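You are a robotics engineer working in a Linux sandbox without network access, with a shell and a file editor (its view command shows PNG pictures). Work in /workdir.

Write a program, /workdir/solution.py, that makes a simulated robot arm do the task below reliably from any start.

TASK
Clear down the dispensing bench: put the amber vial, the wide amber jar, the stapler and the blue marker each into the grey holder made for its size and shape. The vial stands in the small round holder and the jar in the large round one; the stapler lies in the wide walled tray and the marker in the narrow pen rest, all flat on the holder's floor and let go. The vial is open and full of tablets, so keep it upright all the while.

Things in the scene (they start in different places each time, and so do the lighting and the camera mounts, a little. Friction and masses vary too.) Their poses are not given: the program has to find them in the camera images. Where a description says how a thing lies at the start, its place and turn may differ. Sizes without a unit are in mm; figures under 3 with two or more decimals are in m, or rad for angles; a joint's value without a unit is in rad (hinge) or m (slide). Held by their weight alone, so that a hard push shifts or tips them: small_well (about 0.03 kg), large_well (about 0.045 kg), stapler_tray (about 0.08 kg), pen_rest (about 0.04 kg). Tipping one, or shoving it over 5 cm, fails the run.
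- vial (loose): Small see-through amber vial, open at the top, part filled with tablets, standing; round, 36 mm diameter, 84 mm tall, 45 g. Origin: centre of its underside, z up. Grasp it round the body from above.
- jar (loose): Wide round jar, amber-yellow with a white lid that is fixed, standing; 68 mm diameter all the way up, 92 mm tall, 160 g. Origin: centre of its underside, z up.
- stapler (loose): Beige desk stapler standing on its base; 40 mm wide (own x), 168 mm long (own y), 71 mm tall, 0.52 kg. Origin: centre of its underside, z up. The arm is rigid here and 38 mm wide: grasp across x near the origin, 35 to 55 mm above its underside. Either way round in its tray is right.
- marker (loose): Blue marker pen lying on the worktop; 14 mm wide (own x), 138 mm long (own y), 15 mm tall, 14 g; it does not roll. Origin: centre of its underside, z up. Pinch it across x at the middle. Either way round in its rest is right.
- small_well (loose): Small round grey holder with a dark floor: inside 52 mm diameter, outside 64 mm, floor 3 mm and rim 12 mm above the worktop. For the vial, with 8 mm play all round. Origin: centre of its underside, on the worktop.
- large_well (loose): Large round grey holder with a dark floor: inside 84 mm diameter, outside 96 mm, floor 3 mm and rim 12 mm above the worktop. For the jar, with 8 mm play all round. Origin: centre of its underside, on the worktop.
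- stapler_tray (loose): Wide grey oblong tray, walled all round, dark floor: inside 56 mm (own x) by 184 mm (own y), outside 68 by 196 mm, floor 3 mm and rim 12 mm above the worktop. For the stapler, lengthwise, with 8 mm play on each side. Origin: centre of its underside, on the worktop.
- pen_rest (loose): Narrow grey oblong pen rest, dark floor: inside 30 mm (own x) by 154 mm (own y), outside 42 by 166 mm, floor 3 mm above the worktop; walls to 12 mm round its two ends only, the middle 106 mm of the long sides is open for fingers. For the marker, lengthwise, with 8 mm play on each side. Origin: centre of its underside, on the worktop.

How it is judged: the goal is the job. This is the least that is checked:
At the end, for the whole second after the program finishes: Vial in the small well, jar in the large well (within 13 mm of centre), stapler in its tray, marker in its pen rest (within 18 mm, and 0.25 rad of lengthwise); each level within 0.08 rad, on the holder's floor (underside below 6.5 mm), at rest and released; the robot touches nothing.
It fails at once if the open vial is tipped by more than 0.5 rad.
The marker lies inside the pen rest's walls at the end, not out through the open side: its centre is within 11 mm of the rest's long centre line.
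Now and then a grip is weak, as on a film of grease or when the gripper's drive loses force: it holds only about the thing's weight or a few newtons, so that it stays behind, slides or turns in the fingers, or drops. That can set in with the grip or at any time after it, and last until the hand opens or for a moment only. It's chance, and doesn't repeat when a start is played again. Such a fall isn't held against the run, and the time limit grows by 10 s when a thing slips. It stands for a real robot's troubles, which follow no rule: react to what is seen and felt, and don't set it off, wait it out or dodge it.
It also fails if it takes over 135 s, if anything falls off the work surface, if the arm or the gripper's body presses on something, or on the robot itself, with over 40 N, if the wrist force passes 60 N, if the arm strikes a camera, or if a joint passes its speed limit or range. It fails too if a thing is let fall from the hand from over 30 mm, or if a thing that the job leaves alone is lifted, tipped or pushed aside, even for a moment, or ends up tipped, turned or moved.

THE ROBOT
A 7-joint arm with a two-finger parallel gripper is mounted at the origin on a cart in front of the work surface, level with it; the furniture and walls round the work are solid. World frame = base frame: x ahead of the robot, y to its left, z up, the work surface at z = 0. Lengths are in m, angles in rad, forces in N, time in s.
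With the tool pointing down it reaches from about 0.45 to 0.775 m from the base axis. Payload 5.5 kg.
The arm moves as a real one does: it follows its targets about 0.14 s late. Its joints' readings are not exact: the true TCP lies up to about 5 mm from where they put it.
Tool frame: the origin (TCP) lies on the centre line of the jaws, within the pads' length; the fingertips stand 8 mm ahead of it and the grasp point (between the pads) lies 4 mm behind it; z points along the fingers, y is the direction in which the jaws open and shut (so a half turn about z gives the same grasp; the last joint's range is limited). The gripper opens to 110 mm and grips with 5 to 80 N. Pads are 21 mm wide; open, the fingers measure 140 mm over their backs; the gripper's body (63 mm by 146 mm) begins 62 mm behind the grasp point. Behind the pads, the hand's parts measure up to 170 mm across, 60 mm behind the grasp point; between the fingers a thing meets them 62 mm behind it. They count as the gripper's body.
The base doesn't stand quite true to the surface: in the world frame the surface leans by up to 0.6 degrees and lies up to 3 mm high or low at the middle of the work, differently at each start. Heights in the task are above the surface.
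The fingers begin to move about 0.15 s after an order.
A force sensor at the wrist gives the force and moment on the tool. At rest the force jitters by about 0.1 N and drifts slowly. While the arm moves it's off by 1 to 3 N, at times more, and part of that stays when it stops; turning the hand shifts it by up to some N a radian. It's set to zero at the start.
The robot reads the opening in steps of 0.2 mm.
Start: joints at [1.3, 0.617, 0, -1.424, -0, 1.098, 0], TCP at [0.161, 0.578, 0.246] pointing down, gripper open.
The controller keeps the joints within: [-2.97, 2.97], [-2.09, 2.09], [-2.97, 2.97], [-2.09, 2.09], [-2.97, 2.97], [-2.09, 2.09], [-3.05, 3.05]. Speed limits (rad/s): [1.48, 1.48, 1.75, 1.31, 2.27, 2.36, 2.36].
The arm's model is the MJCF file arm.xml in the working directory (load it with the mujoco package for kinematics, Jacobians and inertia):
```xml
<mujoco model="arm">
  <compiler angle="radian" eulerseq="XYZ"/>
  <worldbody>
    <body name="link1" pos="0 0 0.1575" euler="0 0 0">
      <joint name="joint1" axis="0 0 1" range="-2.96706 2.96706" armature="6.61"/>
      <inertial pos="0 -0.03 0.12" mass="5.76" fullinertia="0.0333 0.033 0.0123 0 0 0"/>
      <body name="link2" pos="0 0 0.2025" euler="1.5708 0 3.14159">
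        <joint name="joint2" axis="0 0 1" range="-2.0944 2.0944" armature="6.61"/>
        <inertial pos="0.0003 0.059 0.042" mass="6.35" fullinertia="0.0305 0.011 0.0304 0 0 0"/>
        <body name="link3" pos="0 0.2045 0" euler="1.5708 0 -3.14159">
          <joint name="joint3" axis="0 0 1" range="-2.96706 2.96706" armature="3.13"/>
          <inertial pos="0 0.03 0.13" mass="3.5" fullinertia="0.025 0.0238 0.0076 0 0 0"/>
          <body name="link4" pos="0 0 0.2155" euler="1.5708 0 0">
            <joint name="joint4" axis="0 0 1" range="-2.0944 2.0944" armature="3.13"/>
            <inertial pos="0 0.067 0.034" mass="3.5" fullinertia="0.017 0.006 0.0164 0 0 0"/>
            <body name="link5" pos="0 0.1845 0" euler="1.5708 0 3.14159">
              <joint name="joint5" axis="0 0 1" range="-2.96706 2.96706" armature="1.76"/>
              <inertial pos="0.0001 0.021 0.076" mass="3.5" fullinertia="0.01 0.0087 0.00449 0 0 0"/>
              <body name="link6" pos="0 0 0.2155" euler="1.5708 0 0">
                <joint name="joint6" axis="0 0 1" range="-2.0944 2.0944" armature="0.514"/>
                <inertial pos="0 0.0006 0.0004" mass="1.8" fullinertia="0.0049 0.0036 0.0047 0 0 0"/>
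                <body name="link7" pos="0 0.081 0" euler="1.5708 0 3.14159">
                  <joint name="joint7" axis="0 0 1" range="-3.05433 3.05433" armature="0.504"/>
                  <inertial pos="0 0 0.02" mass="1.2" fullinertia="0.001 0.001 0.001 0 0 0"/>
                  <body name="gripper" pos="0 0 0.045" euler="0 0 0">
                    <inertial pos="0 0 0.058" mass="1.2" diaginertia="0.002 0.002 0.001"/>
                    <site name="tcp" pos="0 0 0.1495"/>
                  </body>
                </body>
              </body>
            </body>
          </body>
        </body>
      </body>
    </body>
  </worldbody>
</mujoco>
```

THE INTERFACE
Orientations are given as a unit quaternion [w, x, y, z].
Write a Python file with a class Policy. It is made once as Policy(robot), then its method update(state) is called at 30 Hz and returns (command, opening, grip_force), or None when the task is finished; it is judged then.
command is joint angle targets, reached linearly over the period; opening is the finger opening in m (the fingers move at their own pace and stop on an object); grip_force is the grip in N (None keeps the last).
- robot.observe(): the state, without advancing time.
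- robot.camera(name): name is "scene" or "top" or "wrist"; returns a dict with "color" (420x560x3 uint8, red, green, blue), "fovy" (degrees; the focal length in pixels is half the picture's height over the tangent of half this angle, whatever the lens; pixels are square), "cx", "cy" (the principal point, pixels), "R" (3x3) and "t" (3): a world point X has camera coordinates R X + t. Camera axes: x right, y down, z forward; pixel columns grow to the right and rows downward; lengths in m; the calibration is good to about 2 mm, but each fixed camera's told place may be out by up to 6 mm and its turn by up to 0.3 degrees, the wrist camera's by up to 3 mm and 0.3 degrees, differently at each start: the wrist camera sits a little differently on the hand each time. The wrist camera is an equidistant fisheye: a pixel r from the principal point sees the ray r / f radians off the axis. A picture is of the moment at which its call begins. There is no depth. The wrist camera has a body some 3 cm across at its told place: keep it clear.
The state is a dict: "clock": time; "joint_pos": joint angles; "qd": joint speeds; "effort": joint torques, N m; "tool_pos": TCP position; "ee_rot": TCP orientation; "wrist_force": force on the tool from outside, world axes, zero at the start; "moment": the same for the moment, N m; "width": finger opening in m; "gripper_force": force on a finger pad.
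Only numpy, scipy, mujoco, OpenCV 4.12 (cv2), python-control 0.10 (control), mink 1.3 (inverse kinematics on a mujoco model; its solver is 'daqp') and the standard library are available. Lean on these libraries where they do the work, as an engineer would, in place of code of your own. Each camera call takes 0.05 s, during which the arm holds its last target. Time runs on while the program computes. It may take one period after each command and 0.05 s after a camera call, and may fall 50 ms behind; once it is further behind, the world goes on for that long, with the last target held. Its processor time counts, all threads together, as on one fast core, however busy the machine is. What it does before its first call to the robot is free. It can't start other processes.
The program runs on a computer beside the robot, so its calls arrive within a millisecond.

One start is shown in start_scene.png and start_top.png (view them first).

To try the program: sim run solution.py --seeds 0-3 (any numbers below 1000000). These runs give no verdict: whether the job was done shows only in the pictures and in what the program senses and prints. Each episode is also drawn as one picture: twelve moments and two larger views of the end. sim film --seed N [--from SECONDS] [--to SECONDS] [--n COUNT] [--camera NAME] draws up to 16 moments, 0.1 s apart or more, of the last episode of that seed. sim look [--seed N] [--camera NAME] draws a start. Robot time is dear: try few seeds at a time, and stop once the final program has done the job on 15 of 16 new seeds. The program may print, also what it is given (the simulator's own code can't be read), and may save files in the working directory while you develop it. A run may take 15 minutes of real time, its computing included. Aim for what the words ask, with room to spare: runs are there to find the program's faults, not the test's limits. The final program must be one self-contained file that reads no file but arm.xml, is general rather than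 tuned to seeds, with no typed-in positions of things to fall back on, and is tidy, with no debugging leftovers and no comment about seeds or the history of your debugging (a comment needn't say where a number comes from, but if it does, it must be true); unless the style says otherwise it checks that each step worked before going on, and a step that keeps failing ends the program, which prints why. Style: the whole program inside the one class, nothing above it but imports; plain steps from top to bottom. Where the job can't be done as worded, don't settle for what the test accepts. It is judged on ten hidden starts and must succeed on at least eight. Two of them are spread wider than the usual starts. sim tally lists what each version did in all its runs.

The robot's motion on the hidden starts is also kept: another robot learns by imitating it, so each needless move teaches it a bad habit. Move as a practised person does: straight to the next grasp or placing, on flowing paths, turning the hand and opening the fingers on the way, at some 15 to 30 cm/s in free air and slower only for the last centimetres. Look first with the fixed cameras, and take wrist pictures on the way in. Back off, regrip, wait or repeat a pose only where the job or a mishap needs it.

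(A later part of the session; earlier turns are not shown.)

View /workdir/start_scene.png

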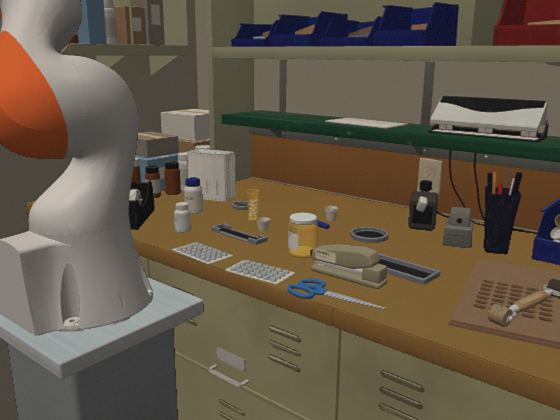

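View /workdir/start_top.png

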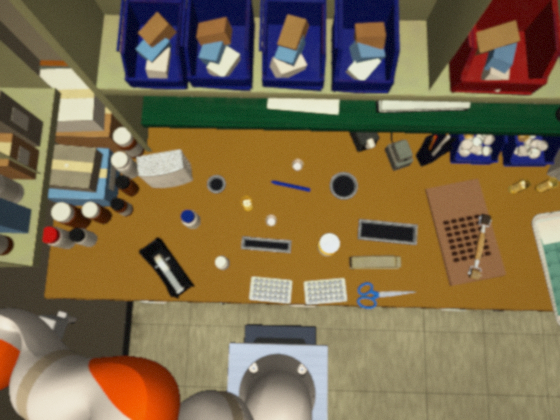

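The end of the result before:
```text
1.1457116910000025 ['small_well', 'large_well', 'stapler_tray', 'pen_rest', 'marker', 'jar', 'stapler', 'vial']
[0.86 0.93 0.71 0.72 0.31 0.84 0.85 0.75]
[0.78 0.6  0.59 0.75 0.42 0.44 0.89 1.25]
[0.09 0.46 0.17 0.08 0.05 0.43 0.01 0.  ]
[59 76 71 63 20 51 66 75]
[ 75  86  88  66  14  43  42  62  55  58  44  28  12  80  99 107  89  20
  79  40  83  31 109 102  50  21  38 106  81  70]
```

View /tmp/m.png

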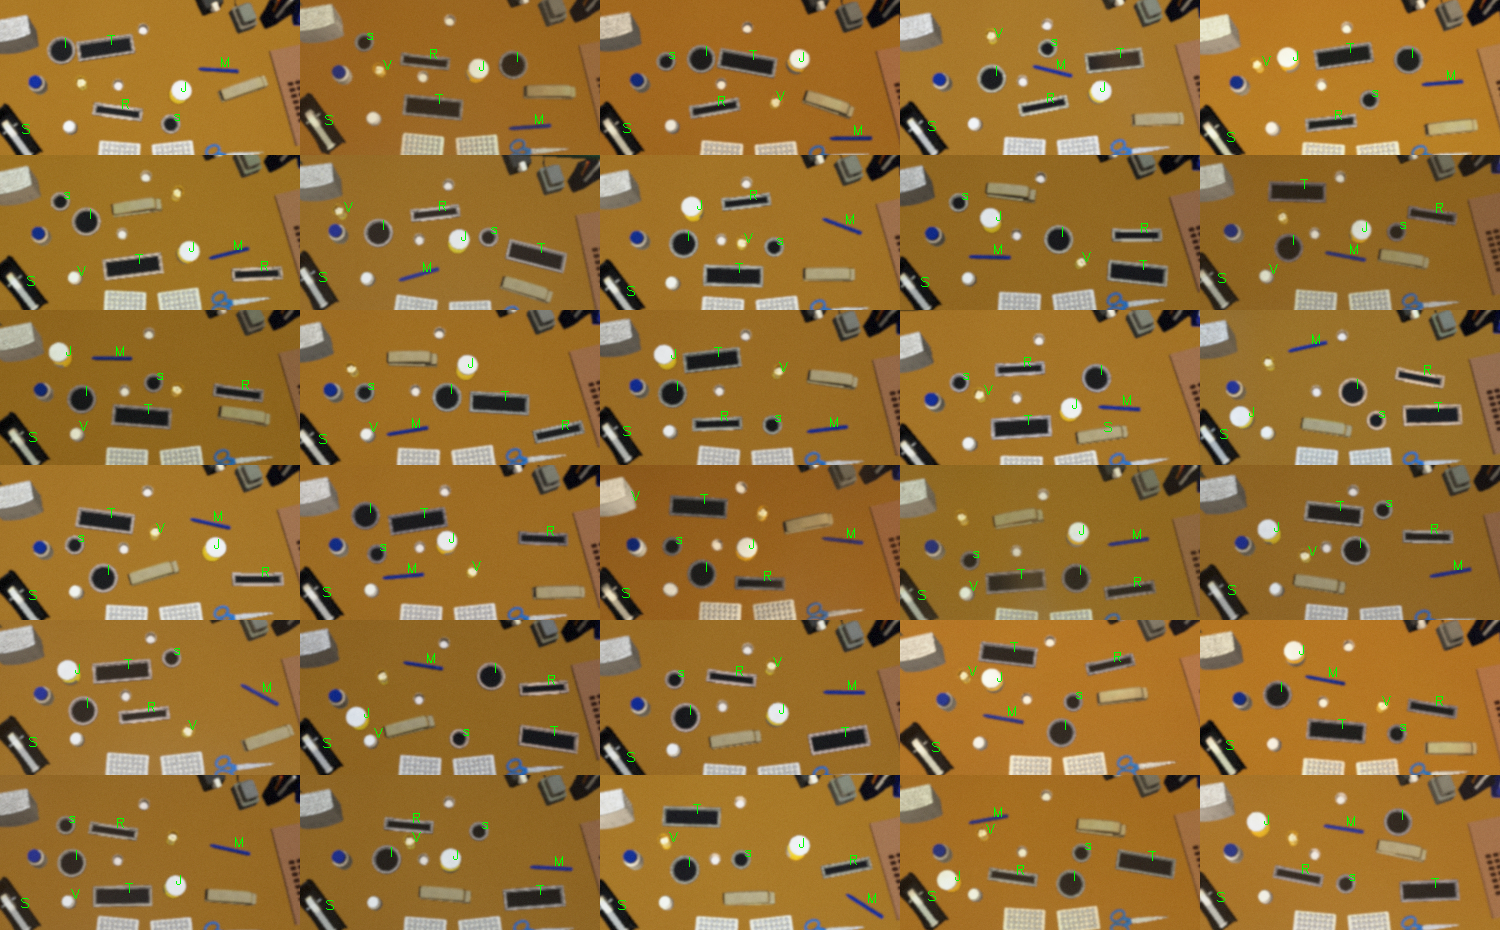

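```bash
cd /workdir; cat > dev/t2.py <<'E'
exec(open('dev/t1.py').read().split("if __name")[0])
out=[]
for s in (75,42,58,20,79,88,14,43):
    im=cv2.imread(f'dev/looks/{s}.png');c=im[...,::-1].astype('f4')
    v=c[135:310,150:450]
    t=c/c.sum(2,keepdims=True);m=(t[...,2]>.25)&(t[...,2]<.38)&(c.min(2)>110)&(c.max(2)<235);w=np.median(c[m]/c[m][:,:1],0)
    n=v/w+5;g=n[...,2]/n[...,0];h=n[...,1]/n[...,0]
    g0,h0=np.median(g),np.median(h);print(s,w,g0,h0)
    G=(g-g0)/(1-g0);Y=(h-h0)/(1-h0)-G
    f=lambda a:cv2.applyColorMap(np.clip(a*255,0,255).astype('u1'),cv2.COLORMAP_TURBO)
    out.append(cv2.resize(np.hstack([im[135:310,150:450],f(G/1.5),f(Y*2)]),None,fx=1.6,fy=1.4))
cv2.imwrite('/tmp/m.png',np.vstack(out))
E
python dev/t2.py
```

View /tmp/m.png

```text
75 [1.         0.9585799  0.74390244] 0.33583662 0.75222903
42 [1.         0.97902095 0.86624205] 0.34506643 0.7492315
58 [1.         0.96666664 0.8605769 ] 0.312216 0.7447807
20 [1.         0.93532336 0.82325584] 0.28900477 0.70589256
79 [1.        0.985     0.8333333] 0.32857144 0.75594705
88 [1.        0.9398148 0.8560606] 0.2607705 0.70081496
14 [1.         0.87765956 0.66129035] 0.3322522 0.78836495
43 [1.         0.9936709  0.73417723] 0.33985612 0.74526227
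/workdir/dev/t2.py:6: RuntimeWarning: invalid value encountered in divide
  t=c/c.sum(2,keepdims=True);m=(t[...,2]>.25)&(t[...,2]<.38)&(c.min(2)>110)&(c.max(2)<235);w=np.median(c[m]/c[m][:,:1],0)
```

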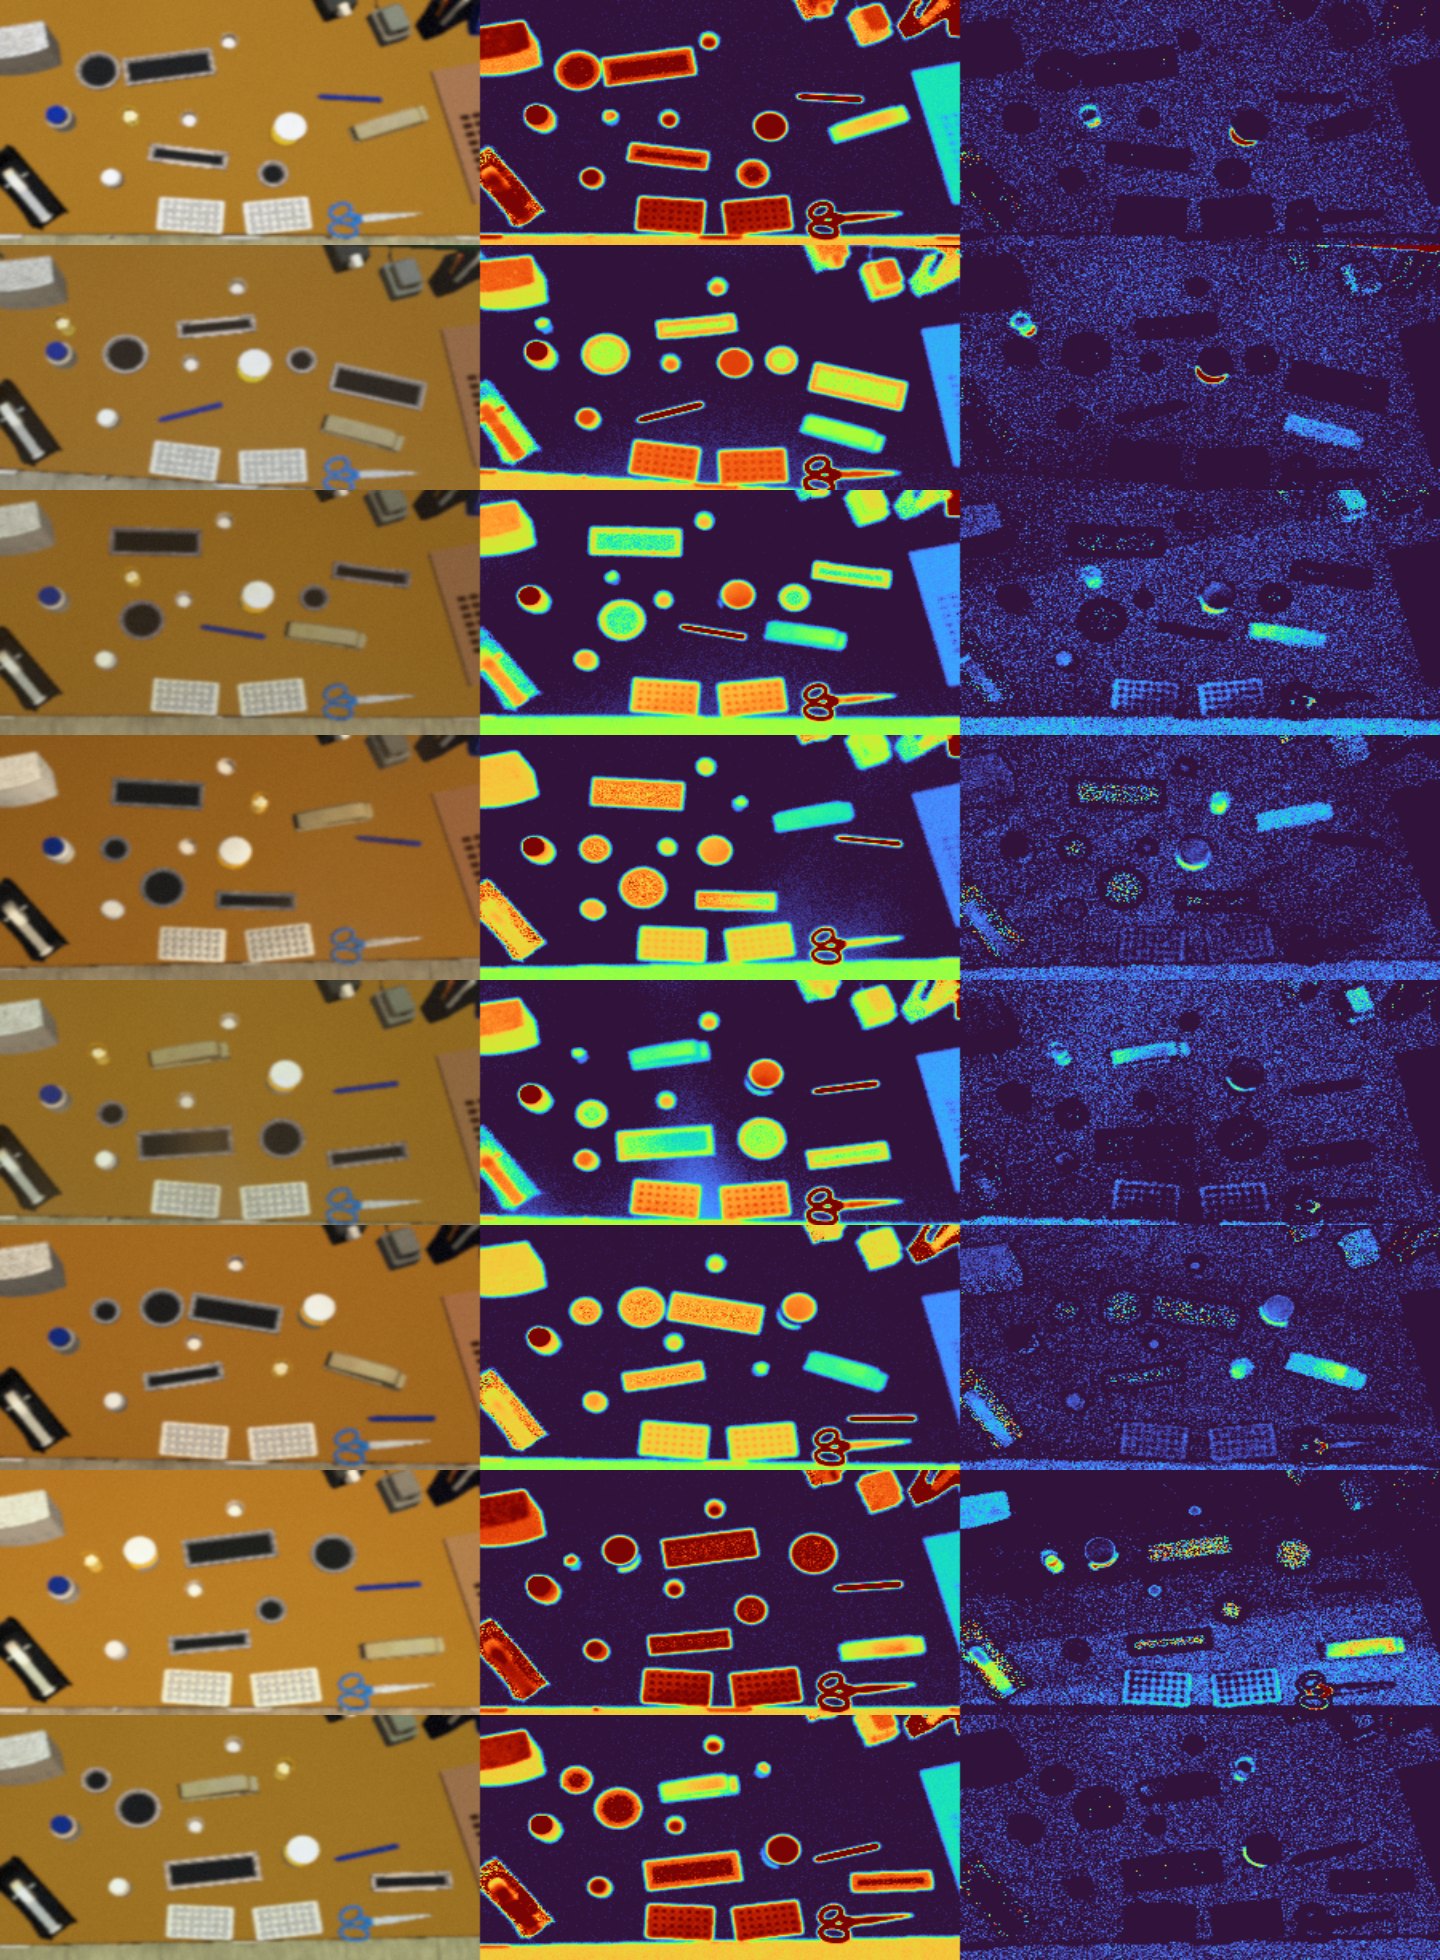

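```bash
cd /workdir; python - <<'E'
s=open('dev/vision.py').read()
a=s.index('    @staticmethod\n    def against_bench');b=s.index('    def find(')
s=s[:a]+'''    @staticmethod
    def likeness(name, view):
        """How much each cell of a plan view has the colour of the named thing's patch, up to 1."""
        view = view.astype(np.float32) + 5
        red, green, blue = cv2.split(view)
        orange = (blue < 0.55 * red) & (green < 0.9 * red) & (red > 50)
        usual = np.median(view[orange][::7], axis=0)
        bare = (orange & (np.abs(view - usual).max(2) < 0.2 * usual[0])).astype(np.float32)
        bench = ((cv2.blur(view * bare[..., None], (51, 51)) + 0.01 * usual)
                 / (cv2.blur(bare, (51, 51))[..., None] + 0.01))
        more_red, more_green, more_blue = cv2.split((view - bench) / bench[..., :1])
        # Hues run from 0 on the bare bench to 1 on the white things that stand on it.
        white = np.median(view[more_blue >= np.percentile(more_blue, 97)], axis=0)
        hue, bench_hue = view[..., 1:] / view[..., :1], bench[..., 1:] / bench[..., :1]
        greener, bluer = cv2.split((hue - bench_hue) / (white[1:] / white[0] - bench_hue))
        inky = np.clip((bluer - 1.0) / 0.5, 0, 1) * (more_blue > 0.1)
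        dark = np.clip((-more_red - 0.3) / 0.25, 0, 1) * (1 - inky)
        pale = np.clip((more_blue - 0.08) / 0.2, 0, 1) * (1 - inky) * (1 - dark)
        if name == "marker":
            return inky
        if name == "jar":
            return np.clip((more_blue - 0.35) / 0.4, 0, 1) * (more_red > 0)
        if name == "stapler":
            return pale * np.clip((0.95 - bluer) / 0.2, 0, 1)
        if name == "vial":
            yellow = (greener - bluer) / 0.25 + (more_red + more_green - 1.1 * more_blue) / 0.5
            return np.clip(yellow, -1, 1) * (1 - dark)
        return dark - 0.3 * pale

'''+s[b:]
s=s.replace('self.against_bench(self.sample(cam["color"], pixels))','self.sample(cam["color"], pixels)')
open('dev/vision.py','w').write(s)
E
export OMP_NUM_THREADS=1 OPENBLAS_NUM_THREADS=1; python dev/t1.py
```

View /tmp/m.png

```text
1.2001605819999952 ['small_well', 'large_well', 'stapler_tray', 'pen_rest', 'marker', 'jar', 'stapler', 'vial']
[0.9  0.97 0.84 0.69 0.51 0.85 0.59 0.81]
[0.78 0.6  0.6  0.72 0.44 0.43 0.71 1.23]
[ 0.13  0.38  0.28  0.03  0.15  0.44 -0.    0.01]
[99 11 71 71 71 51 19 11]
[ 19  69  36  11  71  43  45  22  84  92  54  99  60  93 100  79  13  49
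  58  15  48  59  96  51  47  34  52  70  63  67]
```

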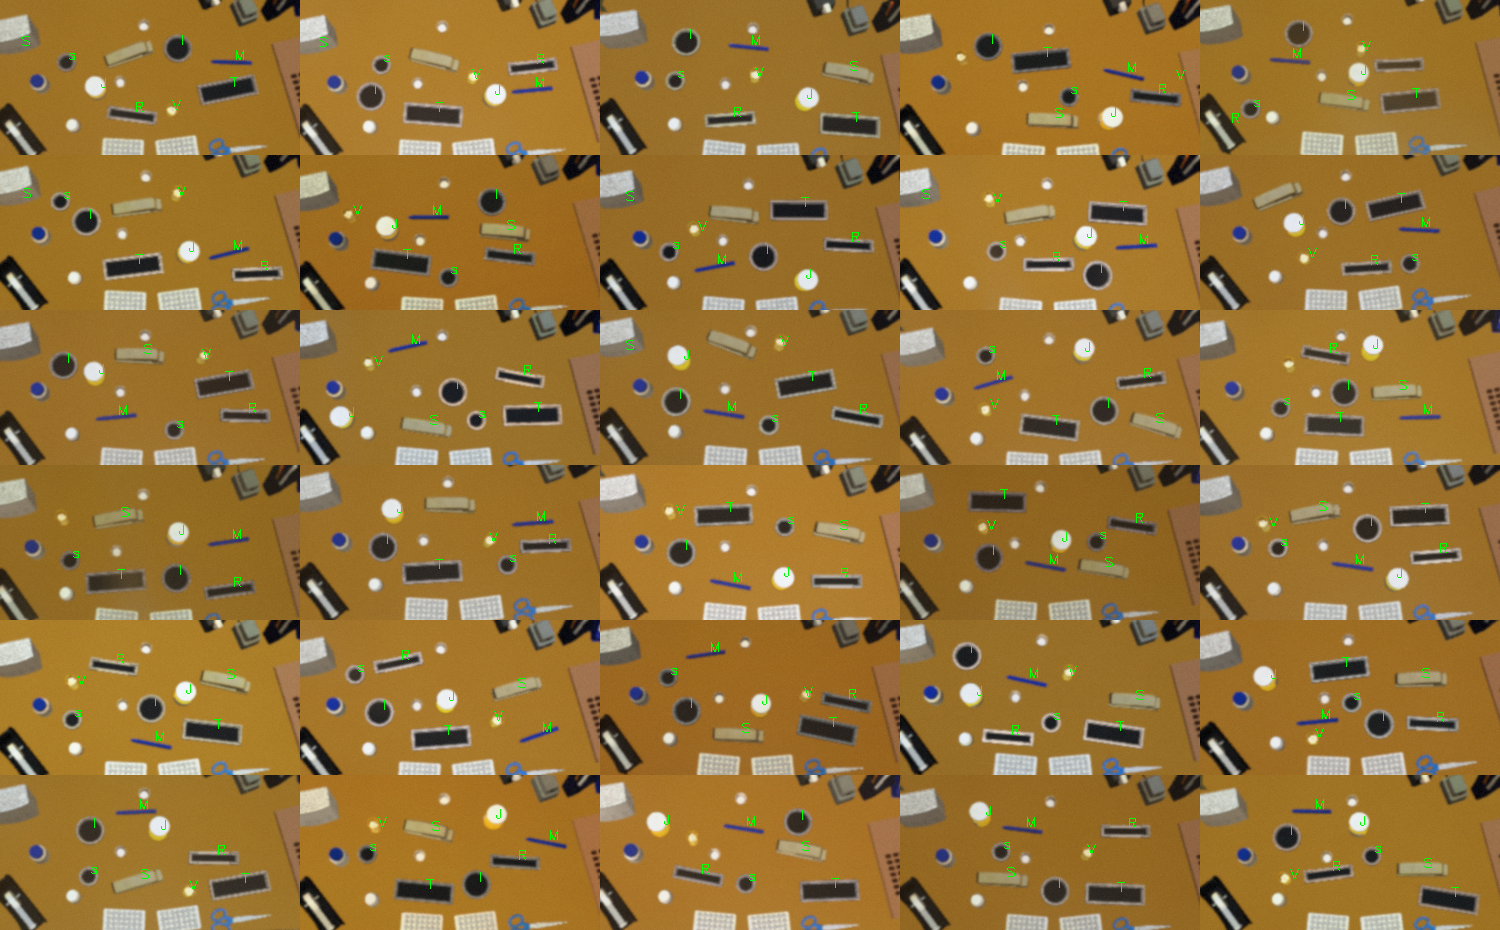

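```bash
cd /workdir; python - <<'E'
s=open('dev/vision.py').read()
a=s.index('        if name == "marker":\n            return inky');b=s.index('    def clutter_heights(')
s=s[:a]+'''        if name == "marker":
            like = inky
        elif name == "jar":
            like = np.clip((more_blue - 0.35) / 0.4, 0, 1) * (more_red > 0)
        elif name == "stapler":
            like = pale * np.clip((1.1 - bluer) / 0.2, 0, 1) * (more_red > -0.2)
        elif name == "vial":
            yellow = (greener - bluer) / 0.4 + (more_red + more_green - 1.1 * more_blue) / 0.35
            like = np.clip(yellow, -1, np.clip(more_red / 0.15, 0, 1))
        else:
            like = dark - 0.3 * pale
        return like.astype(np.float32), ((bluer < 0.25) & (more_red > -0.3)).astype(np.float32)

    def find(self, name, cam, ignore):
        """Search the bench for a thing's patch of colour, best with bare bench round it. Returns pose, score."""
        length, width, height = self.PATCH[name]
        pixels = self.project(cam, self.cells + (0, 0, height))
        like, bare = self.likeness(name, self.sample(cam["color"], pixels))
        like *= self.sample(ignore, pixels) == 0
        radius = np.hypot(self.cells[..., 0], self.cells[..., 1])
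        reachable = (radius > self.NEAREST - 0.07) & (radius < self.FARTHEST)
        half = int((np.hypot(length, width) / 2 + 0.035) / self.CELL)
        x, y = np.mgrid[-half:half + 1, -half:half + 1] * self.CELL

        def mean_of(image, *bands):
            return cv2.filter2D(image, -1, sum(sign * band / band.sum() for sign, band in bands))

        def best_at(yaw):
            along, across = x * np.cos(yaw) + y * np.sin(yaw), y * np.cos(yaw) - x * np.sin(yaw)
            beyond = (np.hypot(x, y) - length / 2 if name in self.ROUND else
                      np.maximum(abs(along) - length / 2, abs(across) - width / 2))
            inside, edge, near, far = (np.clip(0.5 - (beyond - d) / self.CELL, 0, 1)
                                       for d in (0, 0.009, 0.014, 0.026))
            score = mean_of(like, (1, inside), (0.5 if name == "vial" else -1, edge - inside))
            score *= mean_of(bare, (1, far - near)) * reachable
            _, top, _, (col, row) = cv2.minMaxLoc(score)
            return top, yaw, row, col

        best = best_at(0.0) if name in self.ROUND else max(map(best_at, np.radians(np.arange(-180, 0, 10))))
        if name not in self.ROUND:
            best = max(best, *map(best_at, best[1] + np.radians((-4, -2, 2, 4))))
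        score, yaw, row, col = best
        return np.r_[self.cells[row, col], yaw, 0], score

'''+s[b:]
s=s.replace('''"""How much each cell of a plan view has the colour of the named thing's patch, up to 1."""''','''"""How much each cell of a plan view has the named patch's colour, and which cells are bare bench."""''')
s=s.replace('(-more_red - 0.3) / 0.25','(-more_red - 0.25) / 0.25')
open('dev/vision.py','w').write(s)
E
export OMP_NUM_THREADS=1 OPENBLAS_NUM_THREADS=1; python dev/t1.py
cat > dev/t3.py <<'E'
exec(open('dev/t1.py').read().split("if __name")[0])
np.set_printoptions(precision=4,suppress=True,linewidth=150)
P.draws=np.random.default_rng(0).normal(size=(1200,5));P.draws[0]=0
P.shape=P.make_shapes();top=P.picture('top');P.pose={}
for n in P.PATCH: P.pose[n],c=P.find(n,top,P.cover(top,[(P.pose[k],P.body(k)) for k in P.pose if n=='vial'],2))
t=time.process_time();H=P.clutter_heights(top,P.picture('scene'));print(time.process_time()-t)
def hand(st):
    R=Rotation.from_quat(st['ee_rot'],scalar_first=True).as_matrix();return np.r_[st['tool_pos'],np.arctan2(R[1,0],R[0,0]),-np.arcsin(R[2,0])]
for f in ['0.01246','0.02316','0.01257','0.01731']:
    P.robot.d=pickle.load(open(f'dev/d0/{f}.pkl','rb'));c=P.picture('wrist');h=hand(P.robot.d['st']);w=.1105/2
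    r=P.fit('pads',c,[P.box((-.0107,.0107),(s*w,s*(w+.003)),(-.008,.018)) for s in(1,-1)],h,np.diag([.002,.002,.002,1e-4,1e-4])**2,P.cover(c,[],1))
    off=P.rotation(h).T@(r[0]-h)[:3];print(off,r[2:])
L,_=pickle.load(open('dev/p1.pkl','rb'));out=[]
for n,st,c in L:
    n={'large':'large_well','rest':'pen_rest','tray':'stapler_tray'}.get(n,n)
    P.robot.d={'wrist':c};c=P.picture('wrist');h=hand(st);w=st['width']/2
    c['t']=c['t']+c['R']@P.rotation(h)@off
    t=time.process_time()
    hid=P.cover(c,[(h,P.box((-.011,.011),(s*w,s*(w+.015)),(-.008,.066))) for s in(1,-1)]+[(h,P.box((-.032,.032),(-.085,.085),(.066,)))],5)
    p,C,v,s=P.fit(n,c,[P.shape[n]],P.pose[n],np.diag([.007,.007,.004,.03,1e-4])**2,hid)
    print(n,p,p-P.pose[n],np.sqrt(np.diag(C))[:3],round(v,2),round(s,2),round(time.process_time()-t,3))
    im=c['color'][...,::-1].copy();im[hid>0,0]+=50
    for u in P.project(c,P.to_world(p,P.outline(c,p,P.shape[n]))): cv2.circle(im,tuple(u.round().astype(int)),1,(0,255,0),-1)
    out.append(im[:380,60:460])
out.append(cv2.resize(cv2.applyColorMap((H[::-1,::-1]*1500).astype('u1'),cv2.COLORMAP_TURBO),(800,380)))
cv2.imwrite('/tmp/m2.png',np.vstack([np.hstack(out[i:i+4]) for i in range(0,15,4)]))
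E
python dev/t3.py
```

View /tmp/m.png

View /tmp/m2.png

```text
1.9227260500000227 ['small_well', 'large_well', 'stapler_tray', 'pen_rest', 'marker', 'jar', 'stapler', 'vial']
[0.77 0.83 0.78 0.83 0.51 0.69 0.59 0.46]
[0.82 0.54 0.46 0.53 0.32 0.41 0.62 0.86]
[0.19 0.38 0.34 0.3  0.29 0.31 0.06 0.08]
[78 11 11 71 20 24 13 27]
[ 13  92  27  73 100  47  81  11  78 105  43  45  23 102  34  70  60  79
  39  10  75  20  61  71  24  41  72  69  54  19]
0.12399668899999994
[ 0.0013 -0.0029  0.0001] (np.float64(1.0), np.float64(1.0))
[ 0.0024 -0.0004 -0.0008] (np.float64(1.0), np.float64(0.9947916666666666))
[ 0.     -0.0008  0.0009] (np.float64(1.0), np.float64(1.0))
[0.0018 0.     0.0006] (np.float64(1.0), np.float64(0.984375))
large_well [0.5293 0.1842 0.0007 0.0001 0.    ] [-0.0107 -0.0018  0.0007  0.0001  0.    ] [0.0003 0.0004 0.0011] 1.0 1.0 0.011
large_well [ 0.5298  0.1844  0.0011 -0.      0.    ] [-0.0102 -0.0016  0.0011 -0.      0.    ] [0.0002 0.0003 0.0008] 1.0 1.0 0.009
marker [ 0.428   0.0465 -0.0018 -1.7064 -0.    ] [-0.01   -0.0015 -0.0018  0.004  -0.    ] [0.0005 0.0016 0.0031] 1.0 0.95 0.008
marker [ 0.429   0.0473 -0.0037 -1.7068 -0.    ] [-0.009  -0.0007 -0.0037  0.0036 -0.    ] [0.0003 0.0008 0.003 ] 0.78 0.88 0.009
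jar [ 0.5552 -0.0594 -0.0041 -0.0001 -0.    ] [-0.0058  0.0006 -0.0041 -0.0001 -0.    ] [0.0002 0.0003 0.0009] 1.0 1.0 0.009
jar [ 0.5557 -0.0593 -0.0038  0.0001  0.    ] [-0.0053  0.0007 -0.0038  0.0001  0.    ] [0.0002 0.0003 0.0008] 0.77 1.0 0.009
pen_rest [ 0.6587 -0.0624 -0.0005 -1.6319  0.    ] [-0.0073  0.0006 -0.0005 -0.0262  0.    ] [0.0002 0.0004 0.0013] 1.0 1.0 0.009
pen_rest [ 0.6592 -0.0625 -0.0001 -1.6313  0.    ] [-0.0068  0.0005 -0.0001 -0.0256  0.    ] [0.0002 0.0004 0.002 ] 0.84 1.0 0.009
vial [ 0.5513 -0.1653 -0.0058  0.     -0.    ] [-0.0037 -0.0033 -0.0058  0.     -0.    ] [0.0005 0.001  0.0025] 1.0 0.7 0.009
vial [ 0.5517 -0.1664 -0.0063 -0.     -0.    ] [-0.0033 -0.0044 -0.0063 -0.     -0.    ] [0.0003 0.0008 0.0015] 1.0 0.73 0.009
stapler [ 0.4886 -0.3932  0.0001 -1.4735 -0.    ] [-0.0064  0.0028  0.0001 -0.0423 -0.    ] [0.0003 0.0005 0.0025] 0.83 0.91 0.01
stapler [ 0.489  -0.3927 -0.0021 -1.4725 -0.    ] [-0.006   0.0033 -0.0021 -0.0414 -0.    ] [0.0003 0.0004 0.0018] 0.7 0.85 0.011
stapler_tray [ 0.6054 -0.3526 -0.0018 -1.3957  0.    ] [-0.0066  0.0044 -0.0018  0.0006  0.    ] [0.0002 0.0004 0.001 ] 0.93 1.0 0.009
stapler_tray [ 0.6059 -0.3529 -0.0006 -1.3947  0.    ] [-0.0061  0.0041 -0.0006  0.0016  0.    ] [0.0003 0.0004 0.0012] 0.67 1.0 0.01
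```

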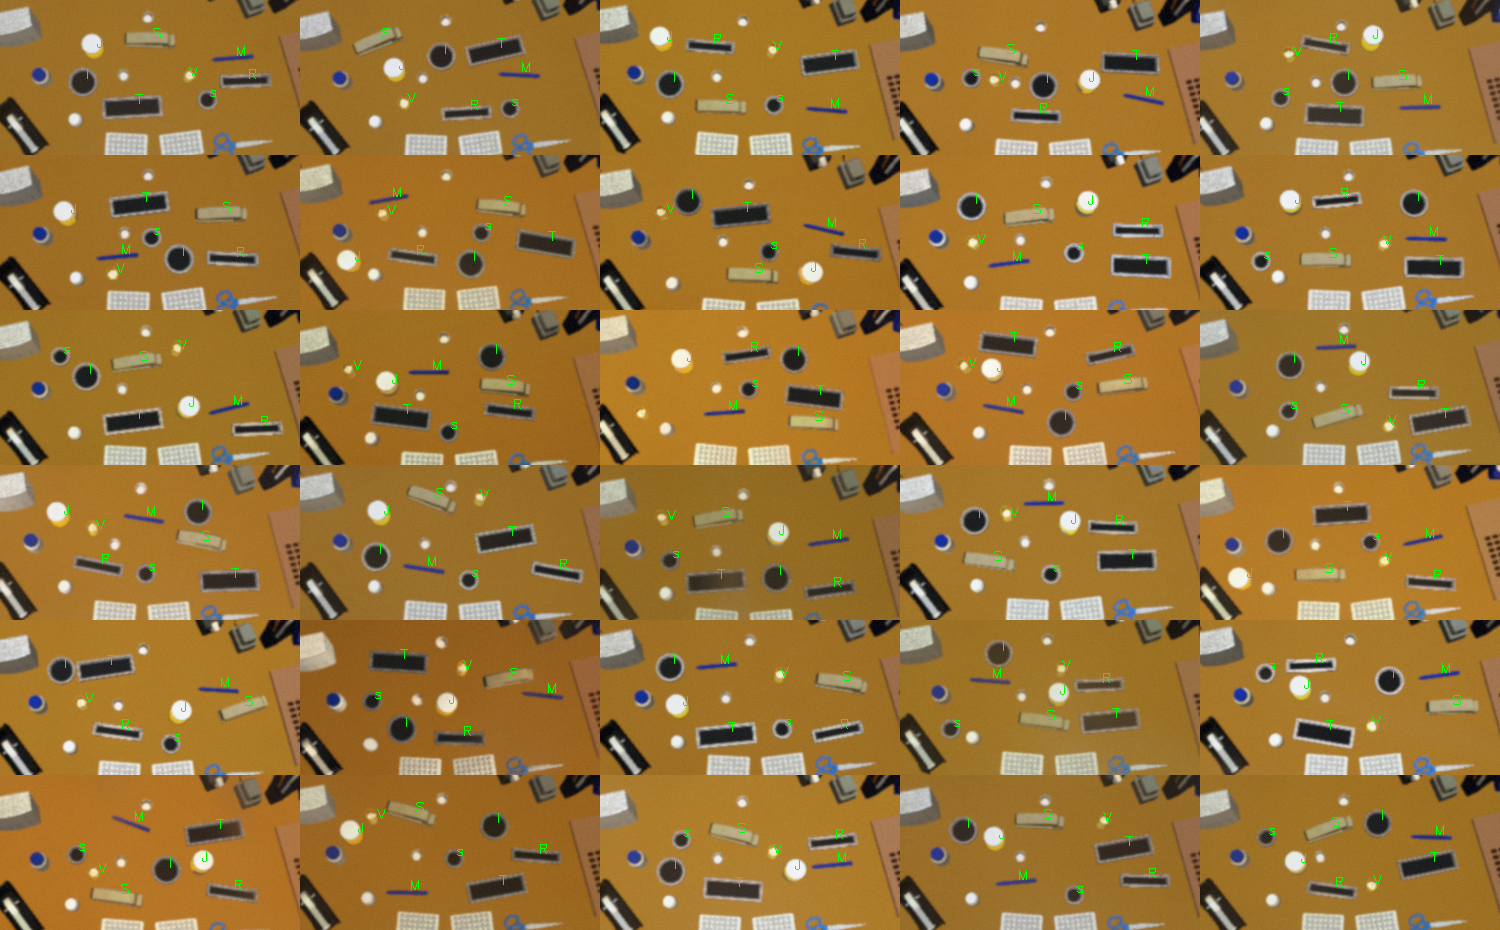

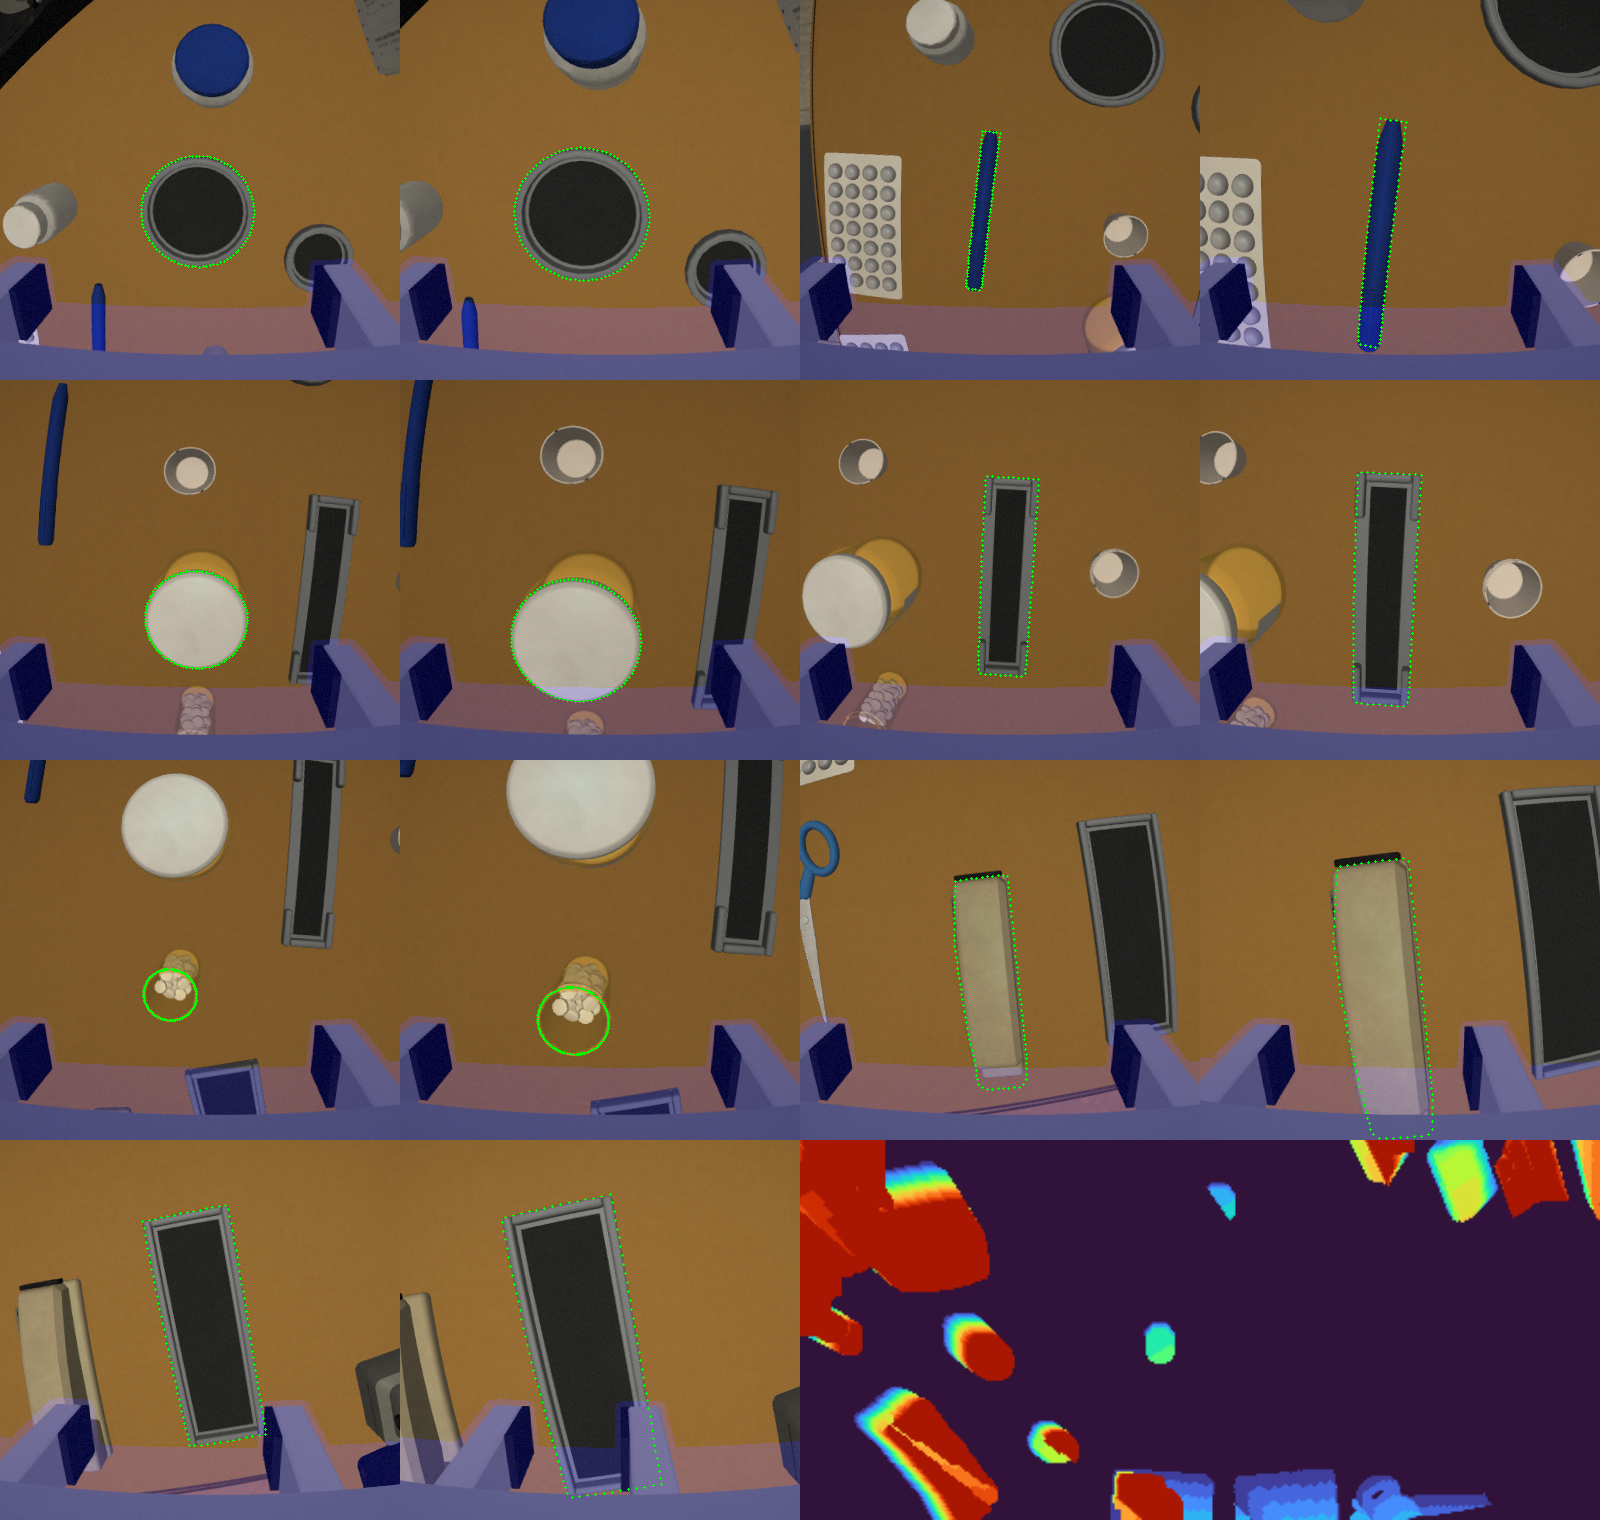

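```bash
cd /workdir; python - <<'E'
s=open('dev/vision.py').read()
s=s.replace('''            solid = cv2.dilate(solid, np.ones((3, 3)))
        return heights
''','''            solid = cv2.dilate(solid, np.ones((3, 3)))
        # Where one piece hides behind another the columns run on, so cap each at a plausible height.
        standing = (heights > 0).astype(np.uint8)
        count, labels = cv2.connectedComponents(standing)
        half_width = cv2.distanceTransform(standing, cv2.DIST_L2, 3) * self.CELL
        for piece in (labels == label for label in range(1, count)):
            cap = min(np.median(heights[piece]) + 0.01, 3.6 * half_width[piece].max())
            heights[piece] = np.minimum(heights[piece], cap)
        return heights
''')
s=s.replace('''        score, yaw, row, col = best
        return np.r_[self.cells[row, col], yaw, 0], score
''','''        score, yaw, row, col = best
        pose = np.r_[self.cells[row, col], yaw, 0]
        if name == "stapler":                                    # own x points at its dark nose
            ends = self.box(np.outer((1, -1), np.arange(0.076, 0.092, 0.002)).ravel(), (-0.008, 0, 0.008), (height,))
            red = self.sample(cam["color"], self.project(cam, self.to_world(pose, ends))[None])[0, :, 0]
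            pose[3] += np.pi * np.argmin(red.reshape(2, -1, 3).mean(2).min(1))
        return pose, score
''')
s=s.replace('(0.083,), 0.0005','(0.083,), 0.001').replace('(0.091,), 0.002','(0.090,), 0.0025')
s=s.replace('(more_red > -0.2)','np.clip(1.5 + more_red / 0.15, 0, 1)')
open('dev/vision.py','w').write(s)
s=open('dev/head.py').read().replace('0.003, (0.30, -0.60), (180, 384)','0.004, (0.30, -0.60), (135, 288)');open('dev/head.py','w').write(s)
s=open('dev/t1.py').read()
s=s.replace("s2.append(P.find(n,cam,ig|P.cover(cam,[(P.pose[n],P.body(n))],2))[1])","""q,c2=P.find(n,cam,ig|P.cover(cam,[(P.pose[n],P.body(n))],2));s2.append(c2)
        if c-c2<.25: print(s,n,round(c,2),round(c2,2),P.pose[n][:2].round(2),q[:2].round(2))
        if n=='stapler' and np.sin(P.pose[n][3])<0: print(s,'nose flipped')
        ALL.append(P.pose[n])""").replace('out=[];','out=[];ALL=[];')
s+="  A=np.array(ALL).reshape(-1,8,5);r=np.hypot(A[...,0],A[...,1]);print(A[...,0].max(0),r.min(0),r.max(0),(A[...,3]%np.pi).min(0),(A[...,3]%np.pi).max(0),sep='\\n')\n"
open('dev/t1.py','w').write(s)
E
export OMP_NUM_THREADS=1 OPENBLAS_NUM_THREADS=1; python dev/t1.py
```

```text
11 vial 0.5 0.25 [0.63 0.24] [ 0.45 -0.48]
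13 stapler 0.71 0.6 [ 0.7  -0.05] [ 0.3  -0.51]
23 vial 0.88 0.77 [ 0.48 -0.6 ] [0.48 0.3 ]
34 stapler 0.84 0.6 [ 0.48 -0.01] [ 0.3  -0.55]
43 stapler 0.66 0.42 [ 0.66 -0.  ] [ 0.3  -0.58]
45 small_well 1.02 0.79 [ 0.42 -0.04] [0.57 0.55]
47 stapler 0.72 0.53 [ 0.64 -0.28] [ 0.3 -0.6]
73 vial 0.72 0.53 [0.56 0.14] [ 0.46 -0.6 ]
78 small_well 0.89 0.77 [ 0.51 -0.12] [0.58 0.55]
81 stapler 0.66 0.44 [ 0.66 -0.22] [ 0.3 -0.5]
92 stapler 0.71 0.6 [0.7 0.2] [ 0.3  -0.55]
100 vial 0.82 0.57 [0.64 0.15] [ 0.46 -0.6 ]
102 stapler 0.8 0.57 [ 0.58 -0.28] [ 0.3  -0.58]
105 stapler 0.8 0.61 [0.48 0.03] [ 0.3  -0.58]
1.3299898309999776 ['small_well', 'large_well', 'stapler_tray', 'pen_rest', 'marker', 'jar', 'stapler', 'vial']
[0.73 0.83 0.74 0.83 0.51 0.68 0.59 0.5 ]
[0.79 0.55 0.46 0.51 0.32 0.41 0.61 0.79]
[0.12 0.38 0.32 0.34 0.28 0.29 0.11 0.11]
[78 11 76 71 71 24 13 23]
[ 23  13  92  78 105  73  47  81 102  45  43  34 100  11  39  79  71  20
  24  41  75  60  27  64  76  70  86  10  95  61]
[0.71 0.73 0.72 0.72 0.72 0.71 0.72 0.71]
[0.43 0.45 0.43 0.42 0.42 0.47 0.42 0.43]
[0.74 0.76 0.73 0.74 0.74 0.74 0.73 0.77]
[0.   0.   1.33 1.36 1.01 0.   1.19 0.  ]
[0.   0.   1.82 1.78 1.92 0.   1.95 0.  ]
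```

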